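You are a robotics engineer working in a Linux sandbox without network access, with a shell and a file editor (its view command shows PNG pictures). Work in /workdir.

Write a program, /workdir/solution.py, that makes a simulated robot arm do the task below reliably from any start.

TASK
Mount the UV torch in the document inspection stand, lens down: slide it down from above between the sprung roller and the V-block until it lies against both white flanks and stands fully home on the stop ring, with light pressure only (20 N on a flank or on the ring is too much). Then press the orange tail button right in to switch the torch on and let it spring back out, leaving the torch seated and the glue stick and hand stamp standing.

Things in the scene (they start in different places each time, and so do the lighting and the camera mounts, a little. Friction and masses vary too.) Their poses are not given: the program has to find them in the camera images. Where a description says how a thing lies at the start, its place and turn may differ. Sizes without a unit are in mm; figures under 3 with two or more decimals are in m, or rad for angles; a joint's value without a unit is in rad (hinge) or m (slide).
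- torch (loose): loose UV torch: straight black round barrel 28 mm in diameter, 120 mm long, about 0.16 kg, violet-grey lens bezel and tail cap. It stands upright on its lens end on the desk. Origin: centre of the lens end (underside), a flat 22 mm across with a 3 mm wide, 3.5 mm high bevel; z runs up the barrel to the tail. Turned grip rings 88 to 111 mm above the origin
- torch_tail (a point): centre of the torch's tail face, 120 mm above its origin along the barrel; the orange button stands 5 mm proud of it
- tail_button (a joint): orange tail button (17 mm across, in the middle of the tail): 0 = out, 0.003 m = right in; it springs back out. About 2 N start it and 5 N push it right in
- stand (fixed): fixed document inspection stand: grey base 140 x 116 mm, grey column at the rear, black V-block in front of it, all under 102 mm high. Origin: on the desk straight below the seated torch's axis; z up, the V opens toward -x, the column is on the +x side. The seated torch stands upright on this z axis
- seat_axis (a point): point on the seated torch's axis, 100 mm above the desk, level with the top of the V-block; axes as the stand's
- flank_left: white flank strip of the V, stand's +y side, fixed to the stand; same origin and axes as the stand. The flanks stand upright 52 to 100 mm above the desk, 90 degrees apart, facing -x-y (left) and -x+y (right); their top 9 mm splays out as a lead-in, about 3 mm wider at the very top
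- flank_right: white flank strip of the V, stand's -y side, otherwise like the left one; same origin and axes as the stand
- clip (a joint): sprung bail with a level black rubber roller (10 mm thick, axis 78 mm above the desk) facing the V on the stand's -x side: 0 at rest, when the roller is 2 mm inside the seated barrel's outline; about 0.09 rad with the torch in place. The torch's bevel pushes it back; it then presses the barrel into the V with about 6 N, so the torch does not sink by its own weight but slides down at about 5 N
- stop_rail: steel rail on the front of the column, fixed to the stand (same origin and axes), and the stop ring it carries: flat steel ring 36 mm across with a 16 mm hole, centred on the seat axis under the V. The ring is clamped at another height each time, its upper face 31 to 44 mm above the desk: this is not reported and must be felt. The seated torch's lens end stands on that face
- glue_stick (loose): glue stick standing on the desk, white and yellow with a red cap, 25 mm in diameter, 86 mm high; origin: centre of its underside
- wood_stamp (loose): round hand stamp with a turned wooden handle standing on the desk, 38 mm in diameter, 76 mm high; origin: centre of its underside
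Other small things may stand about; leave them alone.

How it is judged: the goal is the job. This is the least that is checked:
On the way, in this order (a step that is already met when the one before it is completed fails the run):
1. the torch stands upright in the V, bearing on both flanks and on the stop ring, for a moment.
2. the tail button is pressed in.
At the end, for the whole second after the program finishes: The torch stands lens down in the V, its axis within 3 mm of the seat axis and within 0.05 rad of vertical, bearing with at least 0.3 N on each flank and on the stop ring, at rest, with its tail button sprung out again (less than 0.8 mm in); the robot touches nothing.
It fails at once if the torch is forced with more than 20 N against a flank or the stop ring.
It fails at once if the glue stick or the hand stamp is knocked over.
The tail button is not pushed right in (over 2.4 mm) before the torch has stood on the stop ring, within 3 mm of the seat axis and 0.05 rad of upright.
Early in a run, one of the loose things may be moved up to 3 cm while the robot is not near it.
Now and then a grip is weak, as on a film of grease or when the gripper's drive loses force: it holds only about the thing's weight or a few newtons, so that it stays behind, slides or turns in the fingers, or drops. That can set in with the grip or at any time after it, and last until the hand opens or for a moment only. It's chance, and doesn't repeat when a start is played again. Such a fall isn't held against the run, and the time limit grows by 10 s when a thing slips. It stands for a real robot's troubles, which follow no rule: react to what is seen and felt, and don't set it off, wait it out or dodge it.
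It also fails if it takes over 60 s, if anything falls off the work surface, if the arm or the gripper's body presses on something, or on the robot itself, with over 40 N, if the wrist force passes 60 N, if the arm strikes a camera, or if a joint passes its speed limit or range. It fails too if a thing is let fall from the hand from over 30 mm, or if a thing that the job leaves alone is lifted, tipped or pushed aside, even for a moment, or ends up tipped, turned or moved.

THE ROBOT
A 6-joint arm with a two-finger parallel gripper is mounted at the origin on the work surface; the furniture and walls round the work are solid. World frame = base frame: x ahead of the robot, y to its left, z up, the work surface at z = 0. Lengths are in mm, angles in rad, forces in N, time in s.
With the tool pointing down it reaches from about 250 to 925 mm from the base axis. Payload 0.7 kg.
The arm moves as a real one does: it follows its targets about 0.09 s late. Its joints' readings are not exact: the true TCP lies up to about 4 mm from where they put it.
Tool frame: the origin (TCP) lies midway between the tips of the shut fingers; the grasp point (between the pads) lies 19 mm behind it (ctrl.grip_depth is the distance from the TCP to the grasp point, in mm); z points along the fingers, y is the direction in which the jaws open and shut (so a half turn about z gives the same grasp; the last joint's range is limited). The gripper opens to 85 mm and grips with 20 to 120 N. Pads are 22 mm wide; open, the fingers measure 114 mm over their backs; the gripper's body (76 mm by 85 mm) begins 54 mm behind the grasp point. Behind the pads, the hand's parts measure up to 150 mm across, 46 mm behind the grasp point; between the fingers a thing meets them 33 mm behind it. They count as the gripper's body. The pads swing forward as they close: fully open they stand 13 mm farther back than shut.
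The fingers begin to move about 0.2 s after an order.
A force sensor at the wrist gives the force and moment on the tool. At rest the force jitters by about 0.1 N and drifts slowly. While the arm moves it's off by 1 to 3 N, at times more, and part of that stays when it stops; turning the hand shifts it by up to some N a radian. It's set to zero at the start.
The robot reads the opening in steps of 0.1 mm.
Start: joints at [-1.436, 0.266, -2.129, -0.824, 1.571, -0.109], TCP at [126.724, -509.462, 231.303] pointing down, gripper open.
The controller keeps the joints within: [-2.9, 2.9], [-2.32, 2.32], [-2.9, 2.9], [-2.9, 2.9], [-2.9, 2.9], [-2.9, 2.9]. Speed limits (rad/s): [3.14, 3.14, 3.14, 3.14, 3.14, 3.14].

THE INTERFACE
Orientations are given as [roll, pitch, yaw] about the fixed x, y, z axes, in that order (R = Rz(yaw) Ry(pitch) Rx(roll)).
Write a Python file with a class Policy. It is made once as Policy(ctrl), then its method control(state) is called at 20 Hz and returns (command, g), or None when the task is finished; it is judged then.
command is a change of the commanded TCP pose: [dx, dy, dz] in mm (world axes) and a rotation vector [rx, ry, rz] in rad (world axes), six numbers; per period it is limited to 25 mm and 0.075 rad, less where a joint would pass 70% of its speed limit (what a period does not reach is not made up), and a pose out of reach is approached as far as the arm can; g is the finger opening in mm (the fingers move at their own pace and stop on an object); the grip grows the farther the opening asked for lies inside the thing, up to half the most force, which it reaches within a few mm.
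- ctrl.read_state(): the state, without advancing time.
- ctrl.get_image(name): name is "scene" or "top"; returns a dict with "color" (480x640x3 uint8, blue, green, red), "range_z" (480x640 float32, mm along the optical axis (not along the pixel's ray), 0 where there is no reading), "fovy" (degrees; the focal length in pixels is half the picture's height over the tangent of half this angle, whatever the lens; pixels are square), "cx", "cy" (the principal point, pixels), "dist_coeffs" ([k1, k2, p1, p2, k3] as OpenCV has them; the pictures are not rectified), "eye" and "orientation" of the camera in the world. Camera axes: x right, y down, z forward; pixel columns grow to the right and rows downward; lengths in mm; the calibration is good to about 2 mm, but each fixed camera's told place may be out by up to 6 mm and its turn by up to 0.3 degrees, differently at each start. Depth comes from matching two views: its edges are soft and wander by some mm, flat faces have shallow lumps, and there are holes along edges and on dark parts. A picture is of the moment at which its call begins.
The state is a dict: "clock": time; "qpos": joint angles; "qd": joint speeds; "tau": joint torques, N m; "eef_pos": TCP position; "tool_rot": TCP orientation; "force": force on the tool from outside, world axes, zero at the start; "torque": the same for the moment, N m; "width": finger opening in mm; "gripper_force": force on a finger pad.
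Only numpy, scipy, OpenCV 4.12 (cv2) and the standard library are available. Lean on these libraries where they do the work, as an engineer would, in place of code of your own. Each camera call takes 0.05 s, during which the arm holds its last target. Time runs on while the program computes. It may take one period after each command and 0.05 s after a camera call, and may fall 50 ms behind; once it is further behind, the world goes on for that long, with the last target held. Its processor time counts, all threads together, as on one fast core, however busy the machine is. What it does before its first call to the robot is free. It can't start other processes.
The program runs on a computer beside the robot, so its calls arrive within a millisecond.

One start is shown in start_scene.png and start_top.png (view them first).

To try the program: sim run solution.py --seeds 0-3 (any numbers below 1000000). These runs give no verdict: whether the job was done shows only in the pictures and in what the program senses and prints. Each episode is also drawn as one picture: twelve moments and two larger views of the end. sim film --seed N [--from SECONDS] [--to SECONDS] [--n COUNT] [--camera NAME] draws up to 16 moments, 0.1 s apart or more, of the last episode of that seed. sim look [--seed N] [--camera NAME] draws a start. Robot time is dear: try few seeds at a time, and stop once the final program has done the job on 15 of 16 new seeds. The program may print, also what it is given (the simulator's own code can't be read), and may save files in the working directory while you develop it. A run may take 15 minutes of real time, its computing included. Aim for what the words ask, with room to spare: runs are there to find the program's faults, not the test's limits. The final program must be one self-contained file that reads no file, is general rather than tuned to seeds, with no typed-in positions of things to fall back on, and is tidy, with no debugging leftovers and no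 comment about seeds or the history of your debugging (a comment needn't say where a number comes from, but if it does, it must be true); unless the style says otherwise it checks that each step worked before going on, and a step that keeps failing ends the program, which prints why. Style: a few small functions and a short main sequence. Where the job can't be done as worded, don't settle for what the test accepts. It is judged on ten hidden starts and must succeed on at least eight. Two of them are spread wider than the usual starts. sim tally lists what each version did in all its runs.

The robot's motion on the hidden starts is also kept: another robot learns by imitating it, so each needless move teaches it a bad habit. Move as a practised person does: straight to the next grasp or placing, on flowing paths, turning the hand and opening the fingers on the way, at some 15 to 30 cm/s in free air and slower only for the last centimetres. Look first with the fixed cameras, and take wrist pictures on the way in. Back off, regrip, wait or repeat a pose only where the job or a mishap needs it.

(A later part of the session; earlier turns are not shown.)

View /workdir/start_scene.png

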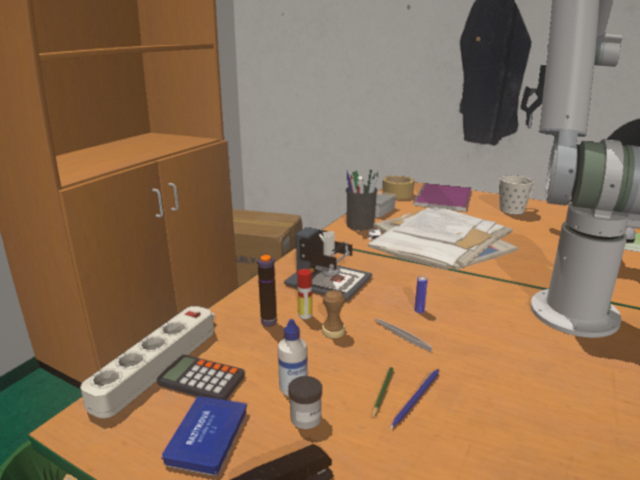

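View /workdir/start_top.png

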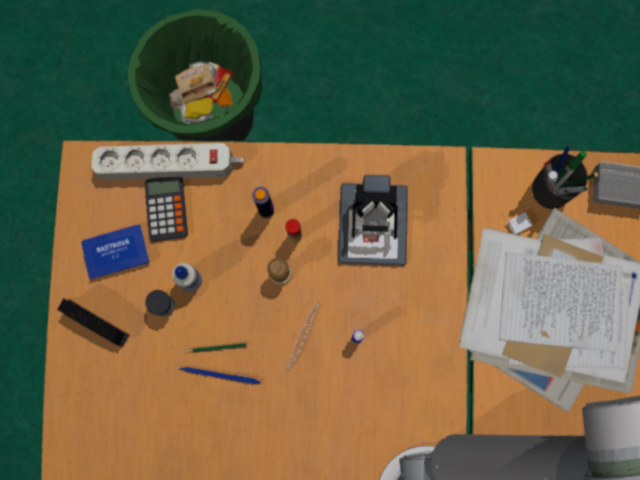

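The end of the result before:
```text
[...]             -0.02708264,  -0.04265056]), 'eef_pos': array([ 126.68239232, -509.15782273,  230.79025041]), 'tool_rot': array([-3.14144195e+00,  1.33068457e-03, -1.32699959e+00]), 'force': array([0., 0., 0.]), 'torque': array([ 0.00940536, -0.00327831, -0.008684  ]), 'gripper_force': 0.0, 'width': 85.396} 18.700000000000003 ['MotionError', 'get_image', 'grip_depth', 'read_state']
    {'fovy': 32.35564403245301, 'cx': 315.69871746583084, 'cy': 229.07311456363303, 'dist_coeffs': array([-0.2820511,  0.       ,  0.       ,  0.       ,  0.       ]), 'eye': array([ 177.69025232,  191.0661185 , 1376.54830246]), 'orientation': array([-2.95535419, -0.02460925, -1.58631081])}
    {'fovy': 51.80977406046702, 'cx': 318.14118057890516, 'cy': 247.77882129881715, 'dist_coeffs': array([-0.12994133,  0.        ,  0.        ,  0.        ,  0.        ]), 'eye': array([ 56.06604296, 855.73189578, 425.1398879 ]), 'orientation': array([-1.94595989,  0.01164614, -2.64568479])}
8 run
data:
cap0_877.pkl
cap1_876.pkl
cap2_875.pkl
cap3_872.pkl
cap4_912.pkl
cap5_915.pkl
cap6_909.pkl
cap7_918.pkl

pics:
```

```bash
cd /workdir; cat > util.py <<'E'
import numpy as np, cv2, pickle, glob
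from scipy.spatial.transform import Rotation as Rot
order={0:3,1:0,2:2,3:1,4:6,5:4,6:5,7:7}
def load(s): return pickle.load(open(glob.glob(f'data/cap{order.get(s,s)}_*.pkl')[0],'rb'))
def cam(im):
    f=240/np.tan(np.radians(im['fovy'])/2)
    return np.array([[f,0,im['cx']],[0,f,im['cy']],[0,0,1]]),im['dist_coeffs'],Rot.from_euler('xyz',im['orientation']).as_matrix(),im['eye']
def cloud(im):
    K,D,R,e=cam(im)
    u,v=np.meshgrid(np.arange(640.),np.arange(480.))
    n=cv2.undistortPointsIter(np.stack([u,v],-1).reshape(-1,1,2),K,D,None,None,(3,30,1e-9)).reshape(480,640,2)
    r=np.dstack([n,np.ones((480,640))])@R.T
    return e+r*im['range_z'][...,None]
def proj(im,P):
    K,D,R,e=cam(im)
    return cv2.projectPoints(((np.asarray(P,float).reshape(-1,3)-e)@R).reshape(-1,1,3),np.zeros(3),np.zeros(3),K,D)[0].reshape(-1,2)
E
python3 -c "
from util import *
for n in ('top','scene'):
    ims=[load(s)[n][0]['color'] for s in range(8)]
    cv2.imwrite(f'pics/all_{n}.png',np.vstack([np.hstack(ims[i:i+3] if i<6 else ims[6:]+[ims[0]*0]) for i in (0,3,6)]))
"
```

View /workdir/pics/all_top.png

View /workdir/pics/all_scene.png

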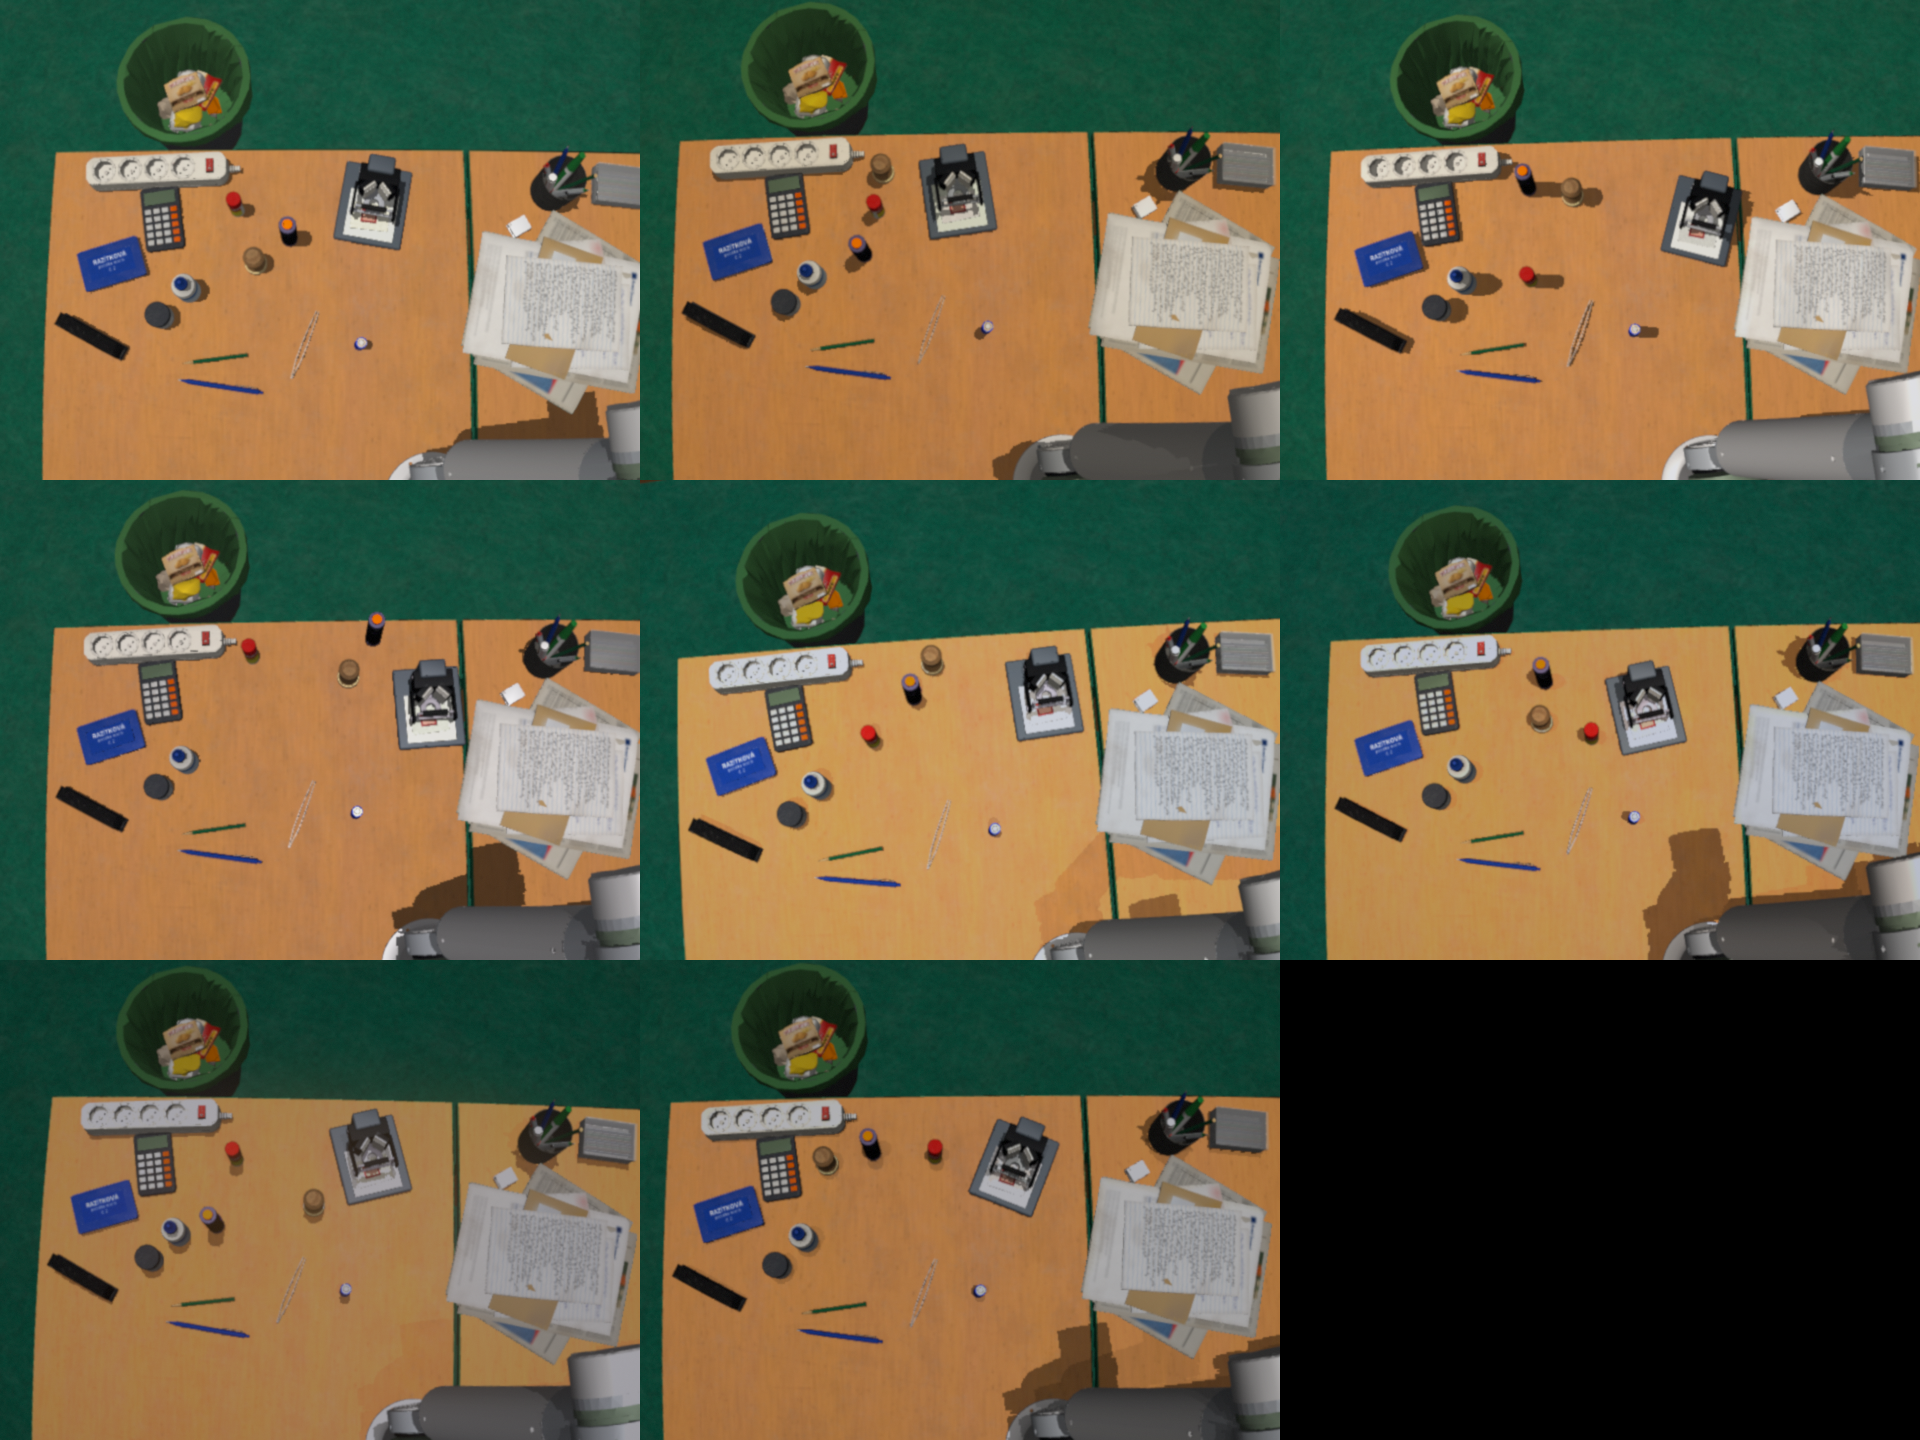

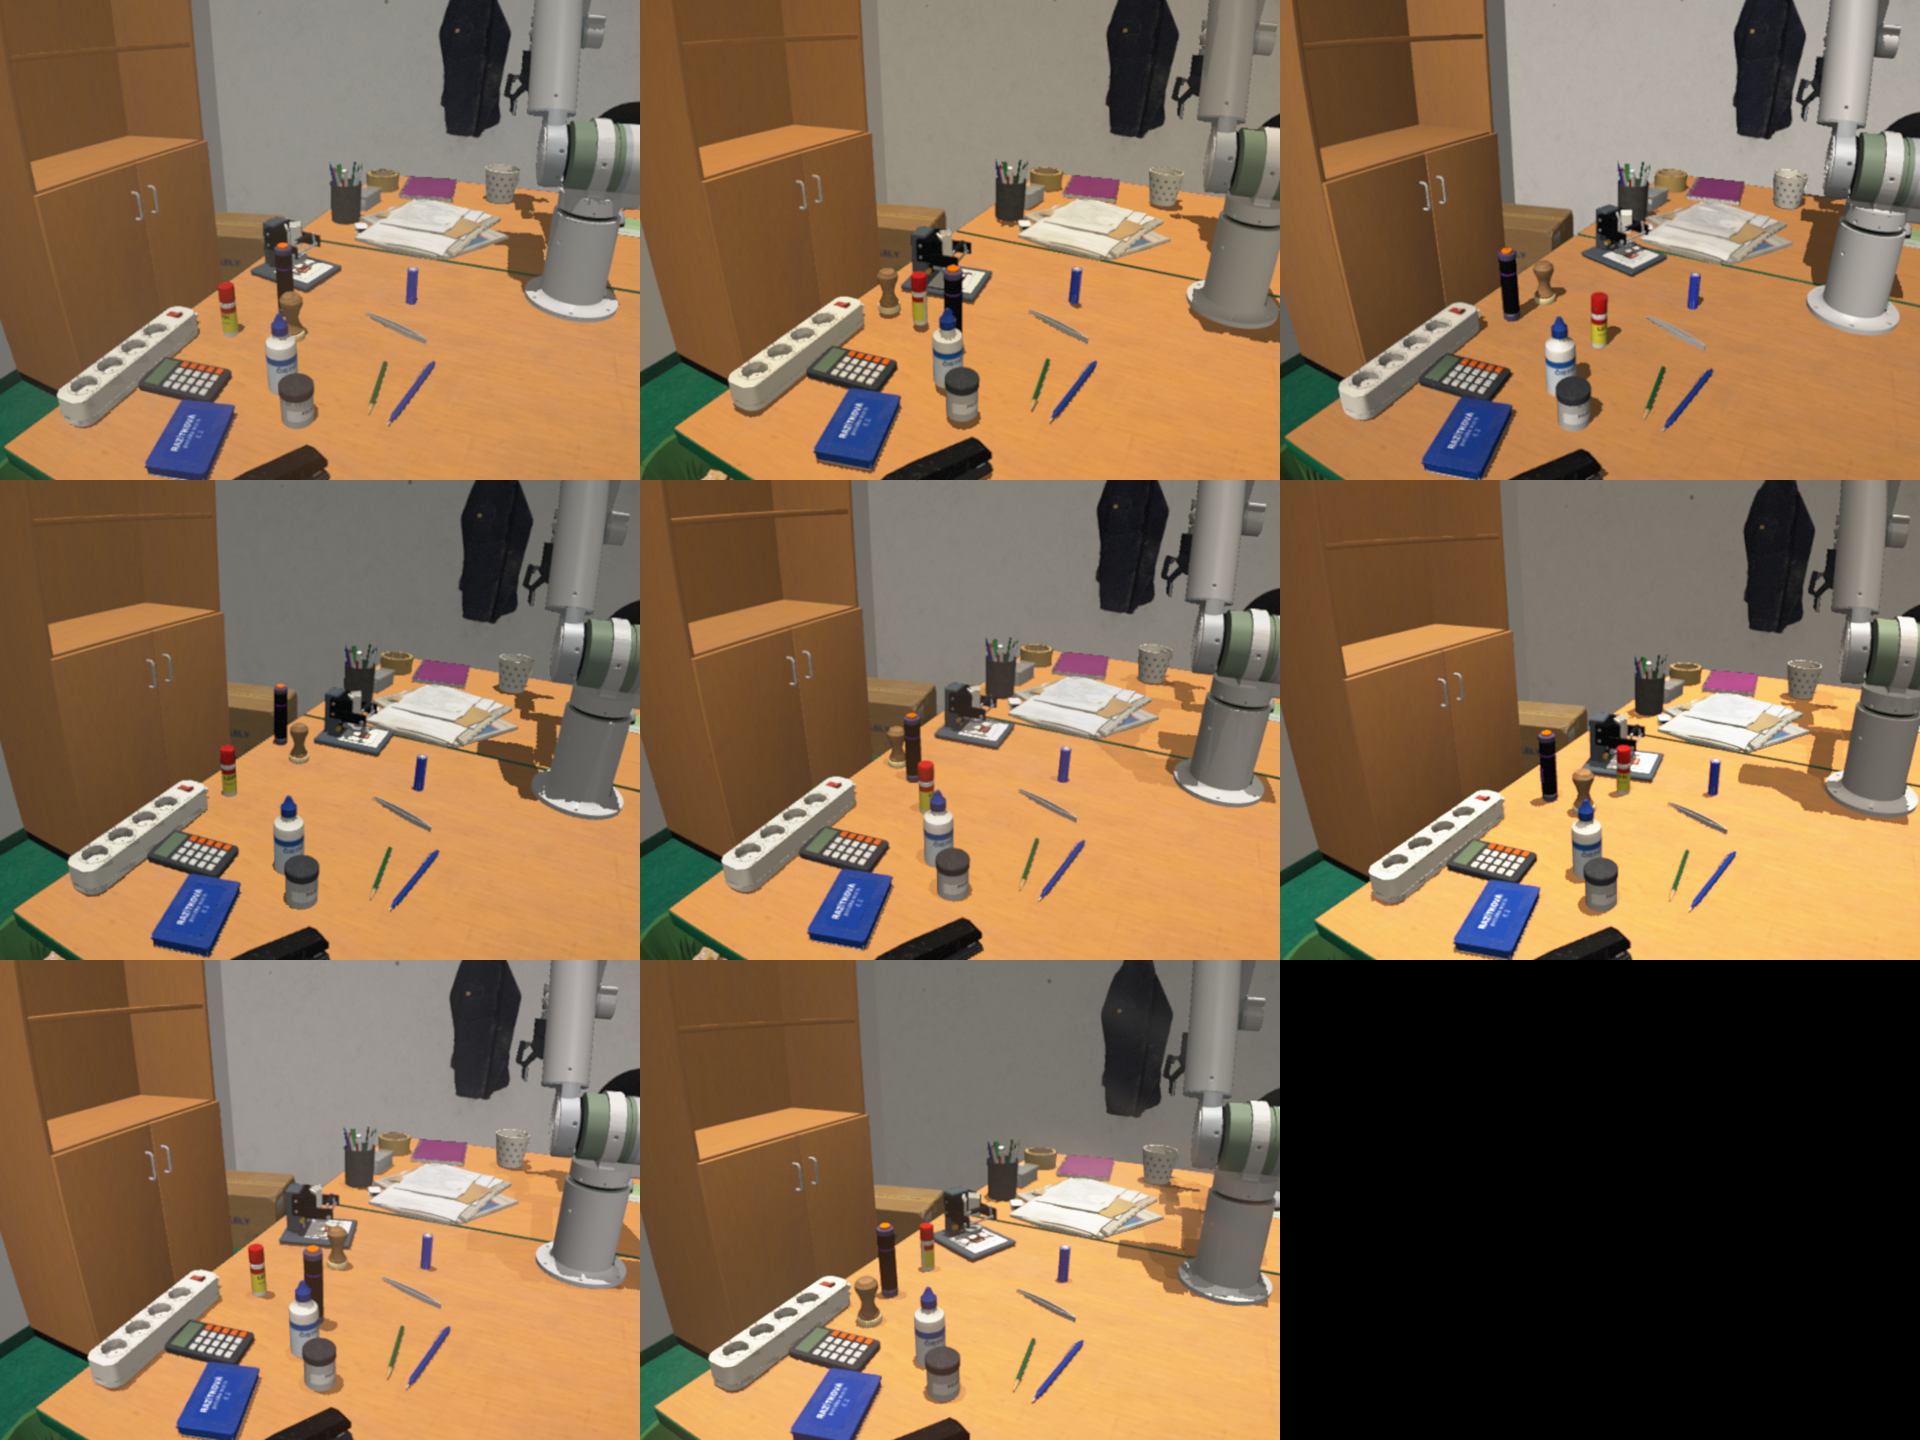

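```bash
cd /workdir; cat > v1.py <<'E'
from util import *
cs={0:(374,200),1:(318,192),2:(428,215),3:(431,222),4:(406,212),5:(365,225),6:(371,198),7:(376,205)}
rows=[]
for s in (0,2,6,7):
    d=load(s); im=d['top'][0]; P=cloud(im); u,v=cs[s]
    sl=np.s_[v-55:v+55,u-55:u+55]
    z=np.where(im['range_z']>0,P[...,2],np.nan)
    zc=cv2.applyColorMap(np.clip(np.nan_to_num(z+10)*2,0,255).astype('u1'),cv2.COLORMAP_TURBO); zc[np.isnan(z)]=255
    avg=np.mean([i['color'] for i in d['top']],0).astype('u1')
    rows.append(np.vstack([cv2.resize(im['color'][sl],None,fx=4.5,fy=4.5,interpolation=cv2.INTER_CUBIC),cv2.resize(zc[sl],None,fx=4.5,fy=4.5,interpolation=0)]))
    print(s,P[v,u],np.abs(d['top'][0]['color'].astype(int)-d['top'][1]['color']).mean(), np.nanmedian(z[300:450,100:400]), np.nanstd((d['top'][0]['range_z']-d['top'][1]['range_z'])[400:450,100:300]),np.nanstd(z[400:450,100:300]))
cv2.imwrite('pics/z.png',np.hstack(rows))
rows=[]
for s,(u,v) in {0:(295,255),2:(345,240),3:(350,238),7:(335,260)}.items():
    d=load(s); im=d['scene'][0]; P=cloud(im)
    sl=np.s_[v-55:v+55,u-55:u+55]
    z=np.where(im['range_z']>0,P[...,2],np.nan)
    zc=cv2.applyColorMap(np.clip(np.nan_to_num(z+10)*2,0,255).astype('u1'),cv2.COLORMAP_TURBO); zc[np.isnan(z)]=255
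    rows.append(np.vstack([cv2.resize(im['color'][sl],None,fx=4.5,fy=4.5,interpolation=cv2.INTER_CUBIC),cv2.resize(zc[sl],None,fx=4.5,fy=4.5,interpolation=0)]))
cv2.imwrite('pics/z2.png',np.hstack(rows))
E
python3 v1.py
```

View /workdir/pics/z.png

View /workdir/pics/z2.png

```text
0 [502.54590984  92.09721102  35.83130977] 0.6593098958333333 4.5049561755269 112.28805 3.3728320080568372
2 [454.97003413 -13.28079183  38.99468272] 0.6661447482638889 0.8735027665624102 111.455505 3.5781713511148734
6 [482.42333445  76.5791333   48.53433717] 0.7251725260416667 8.716329597959088 123.38125 3.720177507501724
7 [471.29656335  52.2701236   27.70569897] 0.7394292534722222 -3.520996596881105 121.26931 3.3431636089859036
```

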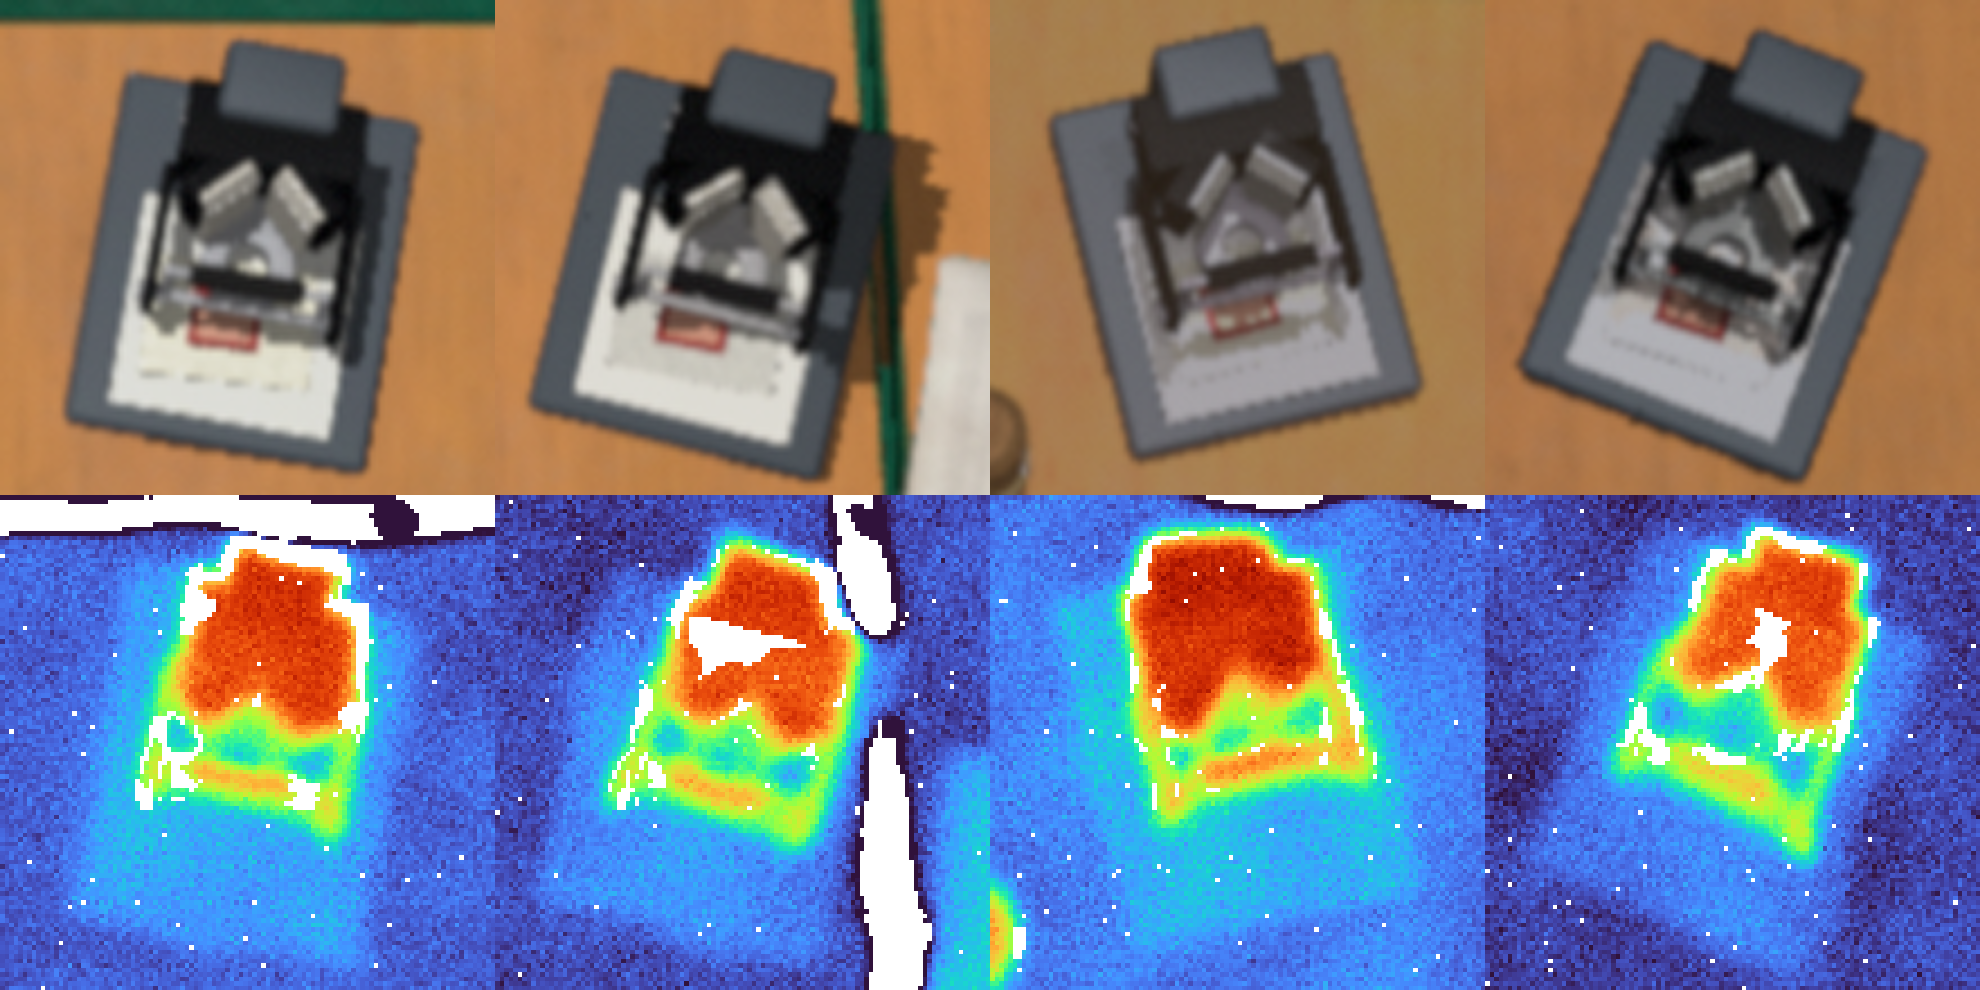

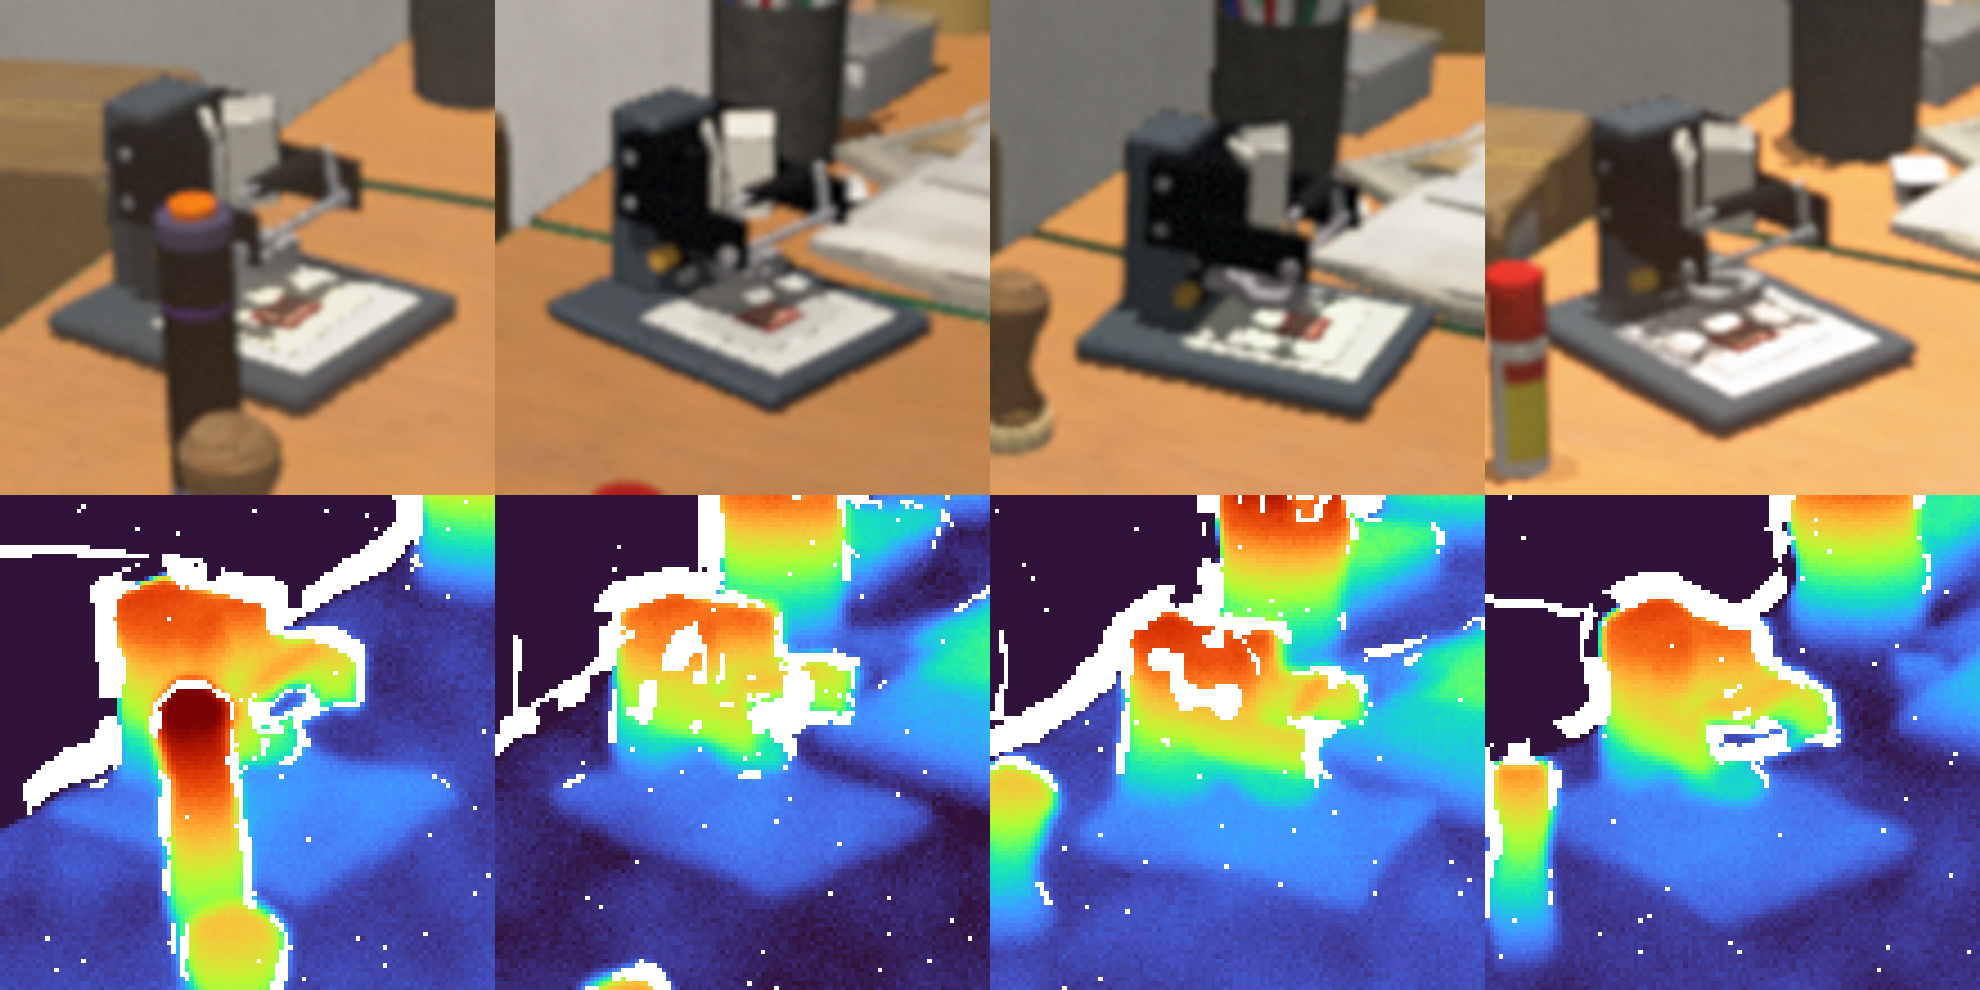

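```bash
cd /workdir; cat > v2.py <<'E'
from util import *
def ortho(im,c,yaw,z,half,res,img=None):
    g=np.arange(-half,half+1e-6,res); X,Y=np.meshgrid(-g,-g,indexing='ij')
    P=np.stack([c[0]+X*np.cos(yaw)-Y*np.sin(yaw),c[1]+X*np.sin(yaw)+Y*np.cos(yaw),0*X+z],-1)
    uv=proj(im,P).reshape(*X.shape,2).astype('f4')
    return cv2.remap(im['color'] if img is None else img,uv[...,0],uv[...,1],cv2.INTER_CUBIC)
if __name__=='__main__':
  ref=None
  for n in ('top','scene'):
    for name,c in (('inkpad',(420,520)),('pens',(220,330)),('papers',(330,-190))):
      out=[]
      for s in range(8):
        im=load(s)[n][0]
        o=cv2.cvtColor(ortho(im,c,0,5,70,1),cv2.COLOR_BGR2GRAY).astype('f4')
        if s==0: ref=o
        r=cv2.matchTemplate(o,ref[25:-25,25:-25],cv2.TM_CCOEFF_NORMED); r=cv2.resize(r,None,fx=5,fy=5,interpolation=cv2.INTER_CUBIC)
        j,i=cv2.minMaxLoc(r)[3]; out.append((25.4-i/5,25.4-j/5))
      out=np.array(out); print(n,name); print((out-out.mean(0)).T.round(1))
  ts={0:(288,225),1:(217,244),2:(243,172),3:(376,140),4:(271,202),5:(261,185),6:(208,256),7:(228,177)}
  rows=[]
  for s,(u,v) in ts.items():
    im=load(s)['top'][0]; P=cloud(im); sl=np.s_[v-20:v+20,u-20:u+20]
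    z=np.where(im['range_z']>0,P[...,2],np.nan)
    zc=cv2.applyColorMap(np.clip(np.nan_to_num(z+10)*1.8,0,255).astype('u1'),cv2.COLORMAP_TURBO); zc[np.isnan(z)]=255
    rows.append(np.vstack([cv2.resize(im['color'][sl],None,fx=6,fy=6,interpolation=0),cv2.resize(zc[sl],None,fx=6,fy=6,interpolation=0)]))
    print(s,im['color'][v,u],im['color'][v,u+7],im['color'][v+100,u],P[v,u])
  cv2.imwrite('pics/z.png',np.hstack(rows))
E
python3 v2.py
```

View /workdir/pics/z.png

```text
top inkpad
[[ 4.9 -4.8  5.6 -0.8 -5.  -0.6 -0.6  1.1]
 [-0.6  7.   1.  -5.2 -0.4 -1.2 -1.4  0.8]]
top pens
[[ 4.  -4.4  4.8 -0.4 -4.8 -0.4 -0.4  1.6]
 [-0.   7.4  0.2 -5.4  1.  -0.2 -2.4 -0.4]]
top papers
[[ 2.5 -4.3  5.1  0.9 -7.9 -1.9  2.3  3.1]
 [-1.1  7.6  0.4 -6.6  2.4  0.6 -2.9 -0.6]]
scene inkpad
[[-2.6 -0.  -5.8  1.8 -0.   5.6  5.6 -4.6]
 [-4.4  1.2  7.   0.2 -2.4 -1.8 -1.8  1.8]]
scene pens
[[-4.5  1.7 -4.1  1.9 -0.1  5.5  4.5 -4.9]
 [-4.1  3.5  7.5 -0.5 -3.9 -2.7 -1.9  2.3]]
scene papers
[[ -6.5  -0.8  -5.5   3.8   1.2   7.2   6.   -5.5]
 [ -2.4  10.4  22.   -6.2  -8.8 -12.   -8.    5. ]]
0 [  0 126 240] [101  85 105] [ 74 130 191] [441.65748967 233.48221573 124.34543109]
1 [  0 107 222] [94 71 81] [40 73 75] [381.19898617 326.20584586 125.38056426]
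2 [  0 115 229] [81 62 75] [ 29  31 178] [515.15509584 292.0844855  130.12297527]
3 [  0 115 235] [113  87 100] [ 80 131 191] [560.24137295  79.15741858 129.79730805]
4 [  7 134 206] [ 95  85 107] [ 87 152 205] [486.23225651 234.92519098 122.30512279]
5 [  7 125 195] [113  94 111] [ 81 146 194] [503.07641372 260.41522255 116.82631551]
6 [ 24 121 169] [104  84  94] [ 71 126 169] [362.75725219 335.60966073 136.25555235]
7 [  0 112 178] [99 74 82] [ 66 114 168] [497.20951418 292.23801048 125.25106951]
```

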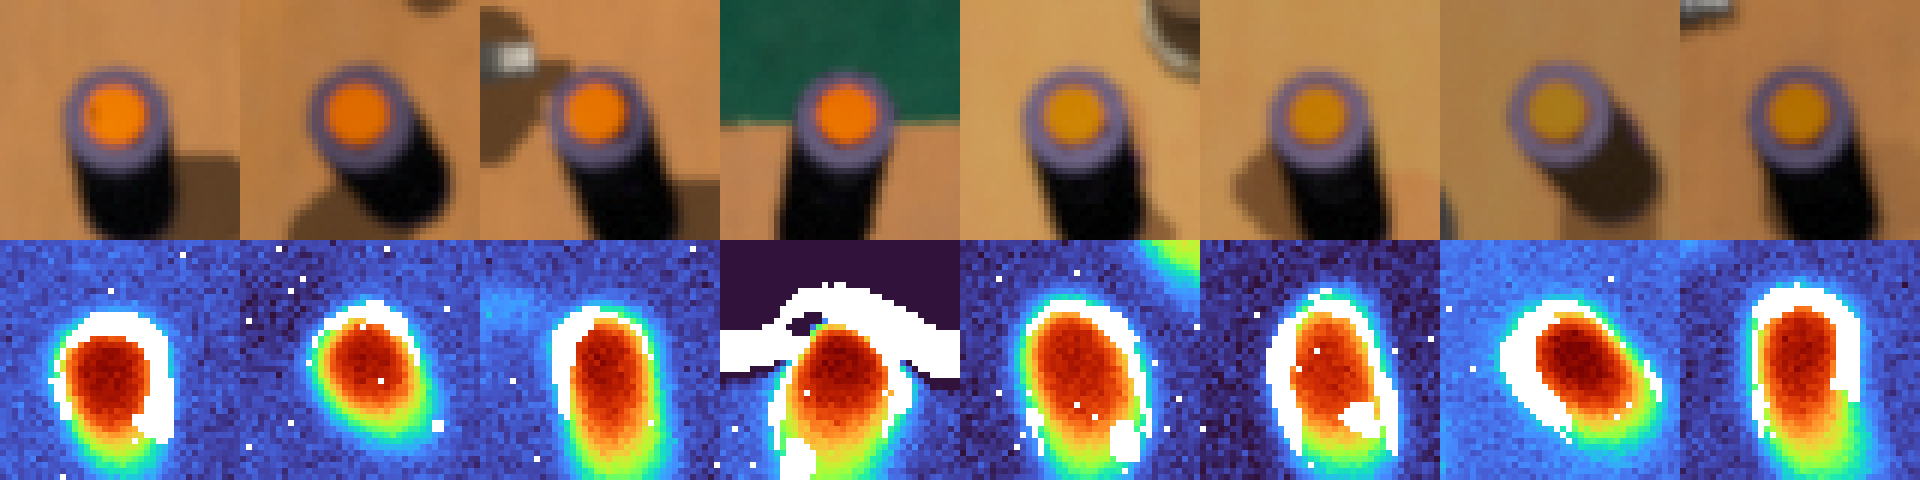

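```bash
cd /workdir; cat > percep.py <<'E'
import cv2
import numpy as np
from scipy import ndimage, optimize
from scipy.spatial.transform import Rotation

def turn(yaw):
    return np.array([[np.cos(yaw), -np.sin(yaw)], [np.sin(yaw), np.cos(yaw)]])

class View:
    def __init__(self, image):
        f = image["color"].shape[0] / 2 / np.tan(np.radians(image["fovy"]) / 2)
        self.K = np.array([[f, 0, image["cx"]], [0, f, image["cy"]], [0, 0, 1]])
        self.dist = np.asarray(image["dist_coeffs"], float)
        self.R = Rotation.from_euler("xyz", image["orientation"]).as_matrix()
        self.eye = np.array(image["eye"], float)
        self.color = image["color"].astype(np.float32)
        self.depth = image["range_z"]
        b, g, r = cv2.split(self.color)
        self.warmth = (r - b) / (r + b + 20)
    def rays(self, px):
        px = np.asarray(px, float)
        n = cv2.undistortPoints(px.reshape(-1, 1, 2), self.K, self.dist).reshape(px.shape)
        return n @ self.R.T[:2] + self.R[:, 2]
    def pixels(self, points):
        p = (np.asarray(points, float) - self.eye) @ self.R
        k1,k2,p1,p2,k3=self.dist
        x,y=p[...,0]/p[...,2],p[...,1]/p[...,2]
        r2=x*x+y*y
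        k=1+r2*(k1+r2*(k2+r2*k3))
        return np.stack([x*k+2*p1*x*y+p2*(r2+2*x*x), y*k+p1*(r2+2*y*y)+2*p2*x*y],-1)*self.K[0,0]+self.K[:2,2]
    def at_height(self, px, z):
        ray = self.rays(px)
        return self.eye + ray * (z - self.eye[2]) / ray[..., 2:]
    def sample(self, layer, points):
        uv = self.pixels(points).astype(np.float32)
        return cv2.remap(layer, uv, None, cv2.INTER_LINEAR, borderMode=cv2.BORDER_REPLICATE)
    def cloud(self, step=2):
        v, u = np.mgrid[0:480:step, 0:640:step]
        d = self.depth[v, u]; ok = d > 0
        return self.eye + self.rays(np.stack([u[ok], v[ok]], -1)) * d[ok][:, None]

CELL=4.0; X0=np.array([150.,-350.]); N=(160,220)
def height_map(view):
    p=view.cloud()
    p[:,2]-=np.median(p[np.abs(p[:,2])<20,2])
    ij=np.round((p[:,:2]-X0)/CELL).astype(int)
    ok=((ij>=0)&(ij<N)).all(1)&(p[:,2]>-30)
    h=np.full(N,-1,np.float32)
    np.maximum.at(h,tuple(ij[ok].T),np.maximum(p[ok,2],0))
    return h

def stand_coarse(view,h):
    g=np.stack(np.meshgrid(*[X0[k]+CELL*np.arange(N[k]) for k in (0,1)],[10.],indexing='ij'),-1)[:,:,0]
    grey=np.clip((0.3-view.sample(view.warmth,g))/0.2,0,1)
    tall=np.clip(cv2.dilate(h,np.ones((2,2)))/100,0,1.5)
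    layers=np.dstack([grey,2*tall]).astype('f4')
    a=CELL*np.arange(-22,23); q=np.stack(np.meshgrid(a,a,indexing='ij'),-1)
    best=[]
    for yaw in np.arange(-np.pi,np.pi,np.pi/18):
        x,y=np.moveaxis(q@turn(yaw),-1,0)
        base=(abs(x)<70)&(abs(y)<58)
        z=0.1*base+0.5*((x>-35)&(x<5)&(abs(y)<36))+0.9*((x>=5)&(x<60)&(abs(y)<30))
        r=cv2.matchTemplate(layers,np.dstack([base,2*z]).astype('f4'),cv2.TM_SQDIFF)
        e,_,(j,i),_=cv2.minMaxLoc(r)
        best.append((e/base.size,*(X0+CELL*(np.array([i,j])+22)),yaw))
    return min(best)

def stand_fine(view,pose,z=10):
    pose=np.array(pose)
    t=np.linspace(-1,1,24)
    pts=np.vstack([np.c_[-70+0*t,50*t],np.c_[62*t,58+0*t],np.c_[62*t,-58+0*t],np.c_[70+0*t,50*t][abs(t)>.8]])
    nrm=np.where(abs(pts)==[70,58],np.sign(pts),0)
    for reach in (14,5):
        s=np.arange(-reach,reach+.1,.25)
        R=turn(pose[2]); xy=(pts[:,None]+s[:,None]*nrm[:,None])@R.T+pose[:2]
        facing=((view.eye[:2]-xy[:,0])*(nrm@R.T)).sum(1)>0
        zz=np.where(facing,0,z)[:,None,None]+0*xy[...,:1]
        prof=view.sample(view.warmth,np.concatenate([xy,zz],-1))
        gr=ndimage.gaussian_filter1d(prof,4,axis=1,order=1)
        k=gr.argmax(1); ok=gr.max(1)>0.008
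        e=xy[np.arange(len(k)),k][ok]
        res=lambda p:(((e-p[:2])@turn(p[2])-pts[ok])*nrm[ok]).sum(1)-p[3]
        r=optimize.least_squares(res,[*pose[:3],0],loss='cauchy' if reach<10 else 'soft_l1',f_scale=.7); pose=r.x
    return pose,(abs(r.fun)<1).sum()/len(pts)
E
cat > v3.py <<'E'
from util import *; from percep import *; from v2 import ortho
import time
acc={10:[],78:[],100:[]}
for s in range(8):
    im=load(s)['top'][0]; t=time.time(); v=View(im); h=height_map(v); t1=time.time(); c=stand_coarse(v,h); t2=time.time(); p,q=stand_fine(v,c[1:]); 
    print(s,np.round(c,2),p.round(3),round(q,2),t1-t,t2-t1,time.time()-t2)
    for z in acc: acc[z].append(ortho(im,p[:2],p[2],z,80,.25))
o=[]
for z in acc:
    a=np.mean(acc[z],0).astype('u1')
    for k in range(0,641,40):
        for l in range(0,641,40): cv2.circle(a,(k,l),1 if (k,l)!=(320,320) else 3,(0,255,255),-1)
    o.append(a)
cv2.imwrite('pics/z.png',np.hstack(o)); np.save('data/avg100.npy',np.array(acc[100])); np.save('data/avg78.npy',np.array(acc[78]))
E
python3 v3.py
```

View /workdir/pics/z.png

```text
0 [ 1.40e-01  5.02e+02  9.40e+01 -1.70e-01] [ 5.02148e+02  9.22600e+01 -1.86000e-01 -9.39000e-01] 0.92 0.014971494674682617 0.07179045677185059 0.0060901641845703125
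1 [2.00e-01 4.86e+02 1.70e+02 1.70e-01] [ 4.83621e+02  1.69444e+02  1.32000e-01 -1.07900e+00] 0.92 0.011566400527954102 0.07311630249023438 0.007181406021118164
2 [ 2.60e-01  4.54e+02 -6.00e+00 -3.50e-01] [ 4.54346e+02 -5.91400e+00 -2.87000e-01 -7.97000e-01] 0.87 0.010763406753540039 0.0719444751739502 0.0053501129150390625
3 [ 2.80e-01  4.46e+02 -1.40e+01  1.70e-01] [ 4.44644e+02 -2.02500e+01  5.60000e-02  2.86800e+00] 0.78 0.0112762451171875 0.07161235809326172 0.006059885025024414
4 [2.30e-01 4.78e+02 1.80e+01 1.70e-01] [ 4.73235e+02  1.62790e+01  6.90000e-02 -1.73800e+00] 1.0 0.01133108139038086 0.07230710983276367 0.009274721145629883
5 [1.6e-01 4.5e+02 9.0e+01 1.7e-01] [ 4.4673e+02  8.8659e+01  1.7800e-01 -1.3320e+00] 0.96 0.011049985885620117 0.07257628440856934 0.005965232849121094
6 [2.00e-01 4.94e+02 7.80e+01 1.70e-01] [ 4.91134e+02  7.59400e+01  2.58000e-01 -1.11400e+00] 1.0 0.01110982894897461 0.07230257987976074 0.0072977542877197266
7 [ 1.60e-01  4.74e+02  5.40e+01 -3.50e-01] [ 4.73004e+02  5.34970e+01 -3.94000e-01 -9.97000e-01] 0.95 0.01085042953491211 0.07229161262512207 0.006206035614013672
```

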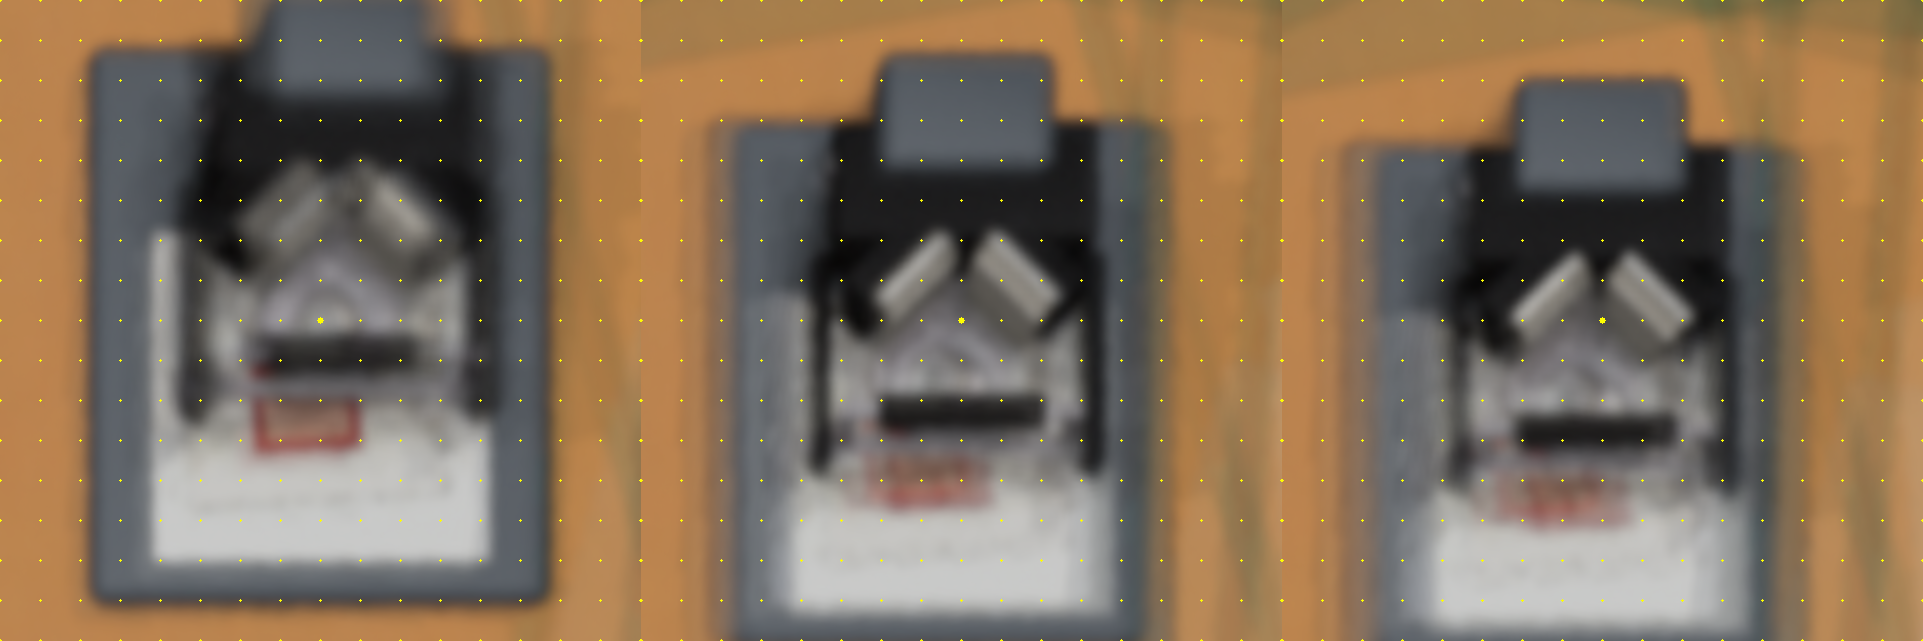

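```bash
cd /workdir; cat >> percep.py <<'E'

# (from, to, height, layer, contrast): the layer is higher on the left of from->to
EDGES=[((-63,-50),(-63,50),5,'warmth'),((-55,57),(68,57),10,'warmth'),((68,-57),(-55,-57),10,'warmth'),
 ((-54.5,38),(-54.5,-38),10,'light'),((-35,42),(-52,42),10,'light'),((-52,-42),(-35,-42),10,'light'),
 ((38,18),(38,-18),100,'light'),((66.5,-18),(66.5,18),100,'warmth_'),
 ((10,19.5),(21,8.5),100,'light_'),((21,-8.5),(10,-19.5),100,'light_')]
def edge_pts(e,off):
    a,b=np.array(e[0],float),np.array(e[1],float); d=(b-a)/np.linalg.norm(b-a); n=np.array([-d[1],d[0]])
    p=np.linspace(a,b,12)
    return p[None]+np.array(off)[:,None,None]*n
E
cat > v4.py <<'E'
from util import *; from percep import *
off=np.arange(-4,4.01,.1)
out=[]
for s in (0,1,2,4,5,6,7):
    im=load(s)['top'][0]; v=View(im); h=height_map(v); c=stand_coarse(v,h); p,q=stand_fine(v,c[1:]); 
    seat=p[:2]+turn(p[2])@[-6,0]; row=[]
    for e in EDGES:
        xy=edge_pts(e,off)@turn(p[2]).T+seat
        L=v.warmth if e[3][0]=='w' else v.color.mean(2)
        pr=v.sample(L,np.dstack([xy,0*xy[...,0]+e[2]])).mean(1); g=ndimage.gaussian_filter1d(pr,6,order=1); k=abs(g).argmax()
        row.append((off[k],pr[min(k+15,80)]-pr[max(k-15,0)]))
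    out.append(row)
np.set_printoptions(suppress=True,linewidth=150)
print(np.array(out)[...,0].round(1)); print(np.array(out)[...,1].round(2))
a=np.load('data/avg78.npy')[[0,1,2,4,5,6,7]].mean((0,3))[:,280:360].mean(1); g=np.gradient(a); print(80-(380+g[380:420].argmin())/4, 80-(415+g[415:450].argmax())/4)
E
python3 v4.py
```

```text
[[ 1.   0.1  0.5 -0.3 -0.1 -0.4  0.   0.4  0.8  0.7]
 [ 0.6 -0.2 -0.1  0.1  0.2 -0.2  0.3  0.3  0.6  1.5]
 [ 1.1  0.5  0.6 -1.  -0.3 -0.7 -0.7  0.7  0.6  0.5]
 [ 0.   0.  -0.6  0.8  0.5 -0.4  0.7  0.   1.2  1.2]
 [ 0.3  0.4 -0.3  0.4  0.4 -0.2  1.   0.4  0.9  0.9]
 [ 0.6  0.7  0.   0.5  0.1 -0.2  2.3 -0.3  1.2  0.7]
 [ 0.9  0.1  0.1  0.1 -0.1 -0.1  0.7  0.6  0.5  0.7]]
[[   0.31    0.3     0.32   79.02   81.9    87.97   33.4    -0.32 -101.08 -109.28]
 [   0.33    0.34    0.31   69.73   73.93   71.39   31.73   -0.32  -99.05  -97.49]
 [   0.32    0.32    0.26   81.26   89.99   82.32   34.99   -0.34 -104.11  -95.88]
 [   0.32    0.31    0.29   62.02   67.2    60.94   40.8    -0.32 -108.13  -98.82]
 [   0.31    0.31    0.31   53.7    55.45   58.51   43.3    -0.29  -96.39  -88.39]
 [   0.25    0.26    0.27   39.01   34.49   42.91   31.65   -0.27  -69.21  -62.96]
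 [   0.33    0.33    0.35   54.26   55.89   58.79   34.91   -0.34  -83.65  -90.69]]
-18.5 -27.25
```

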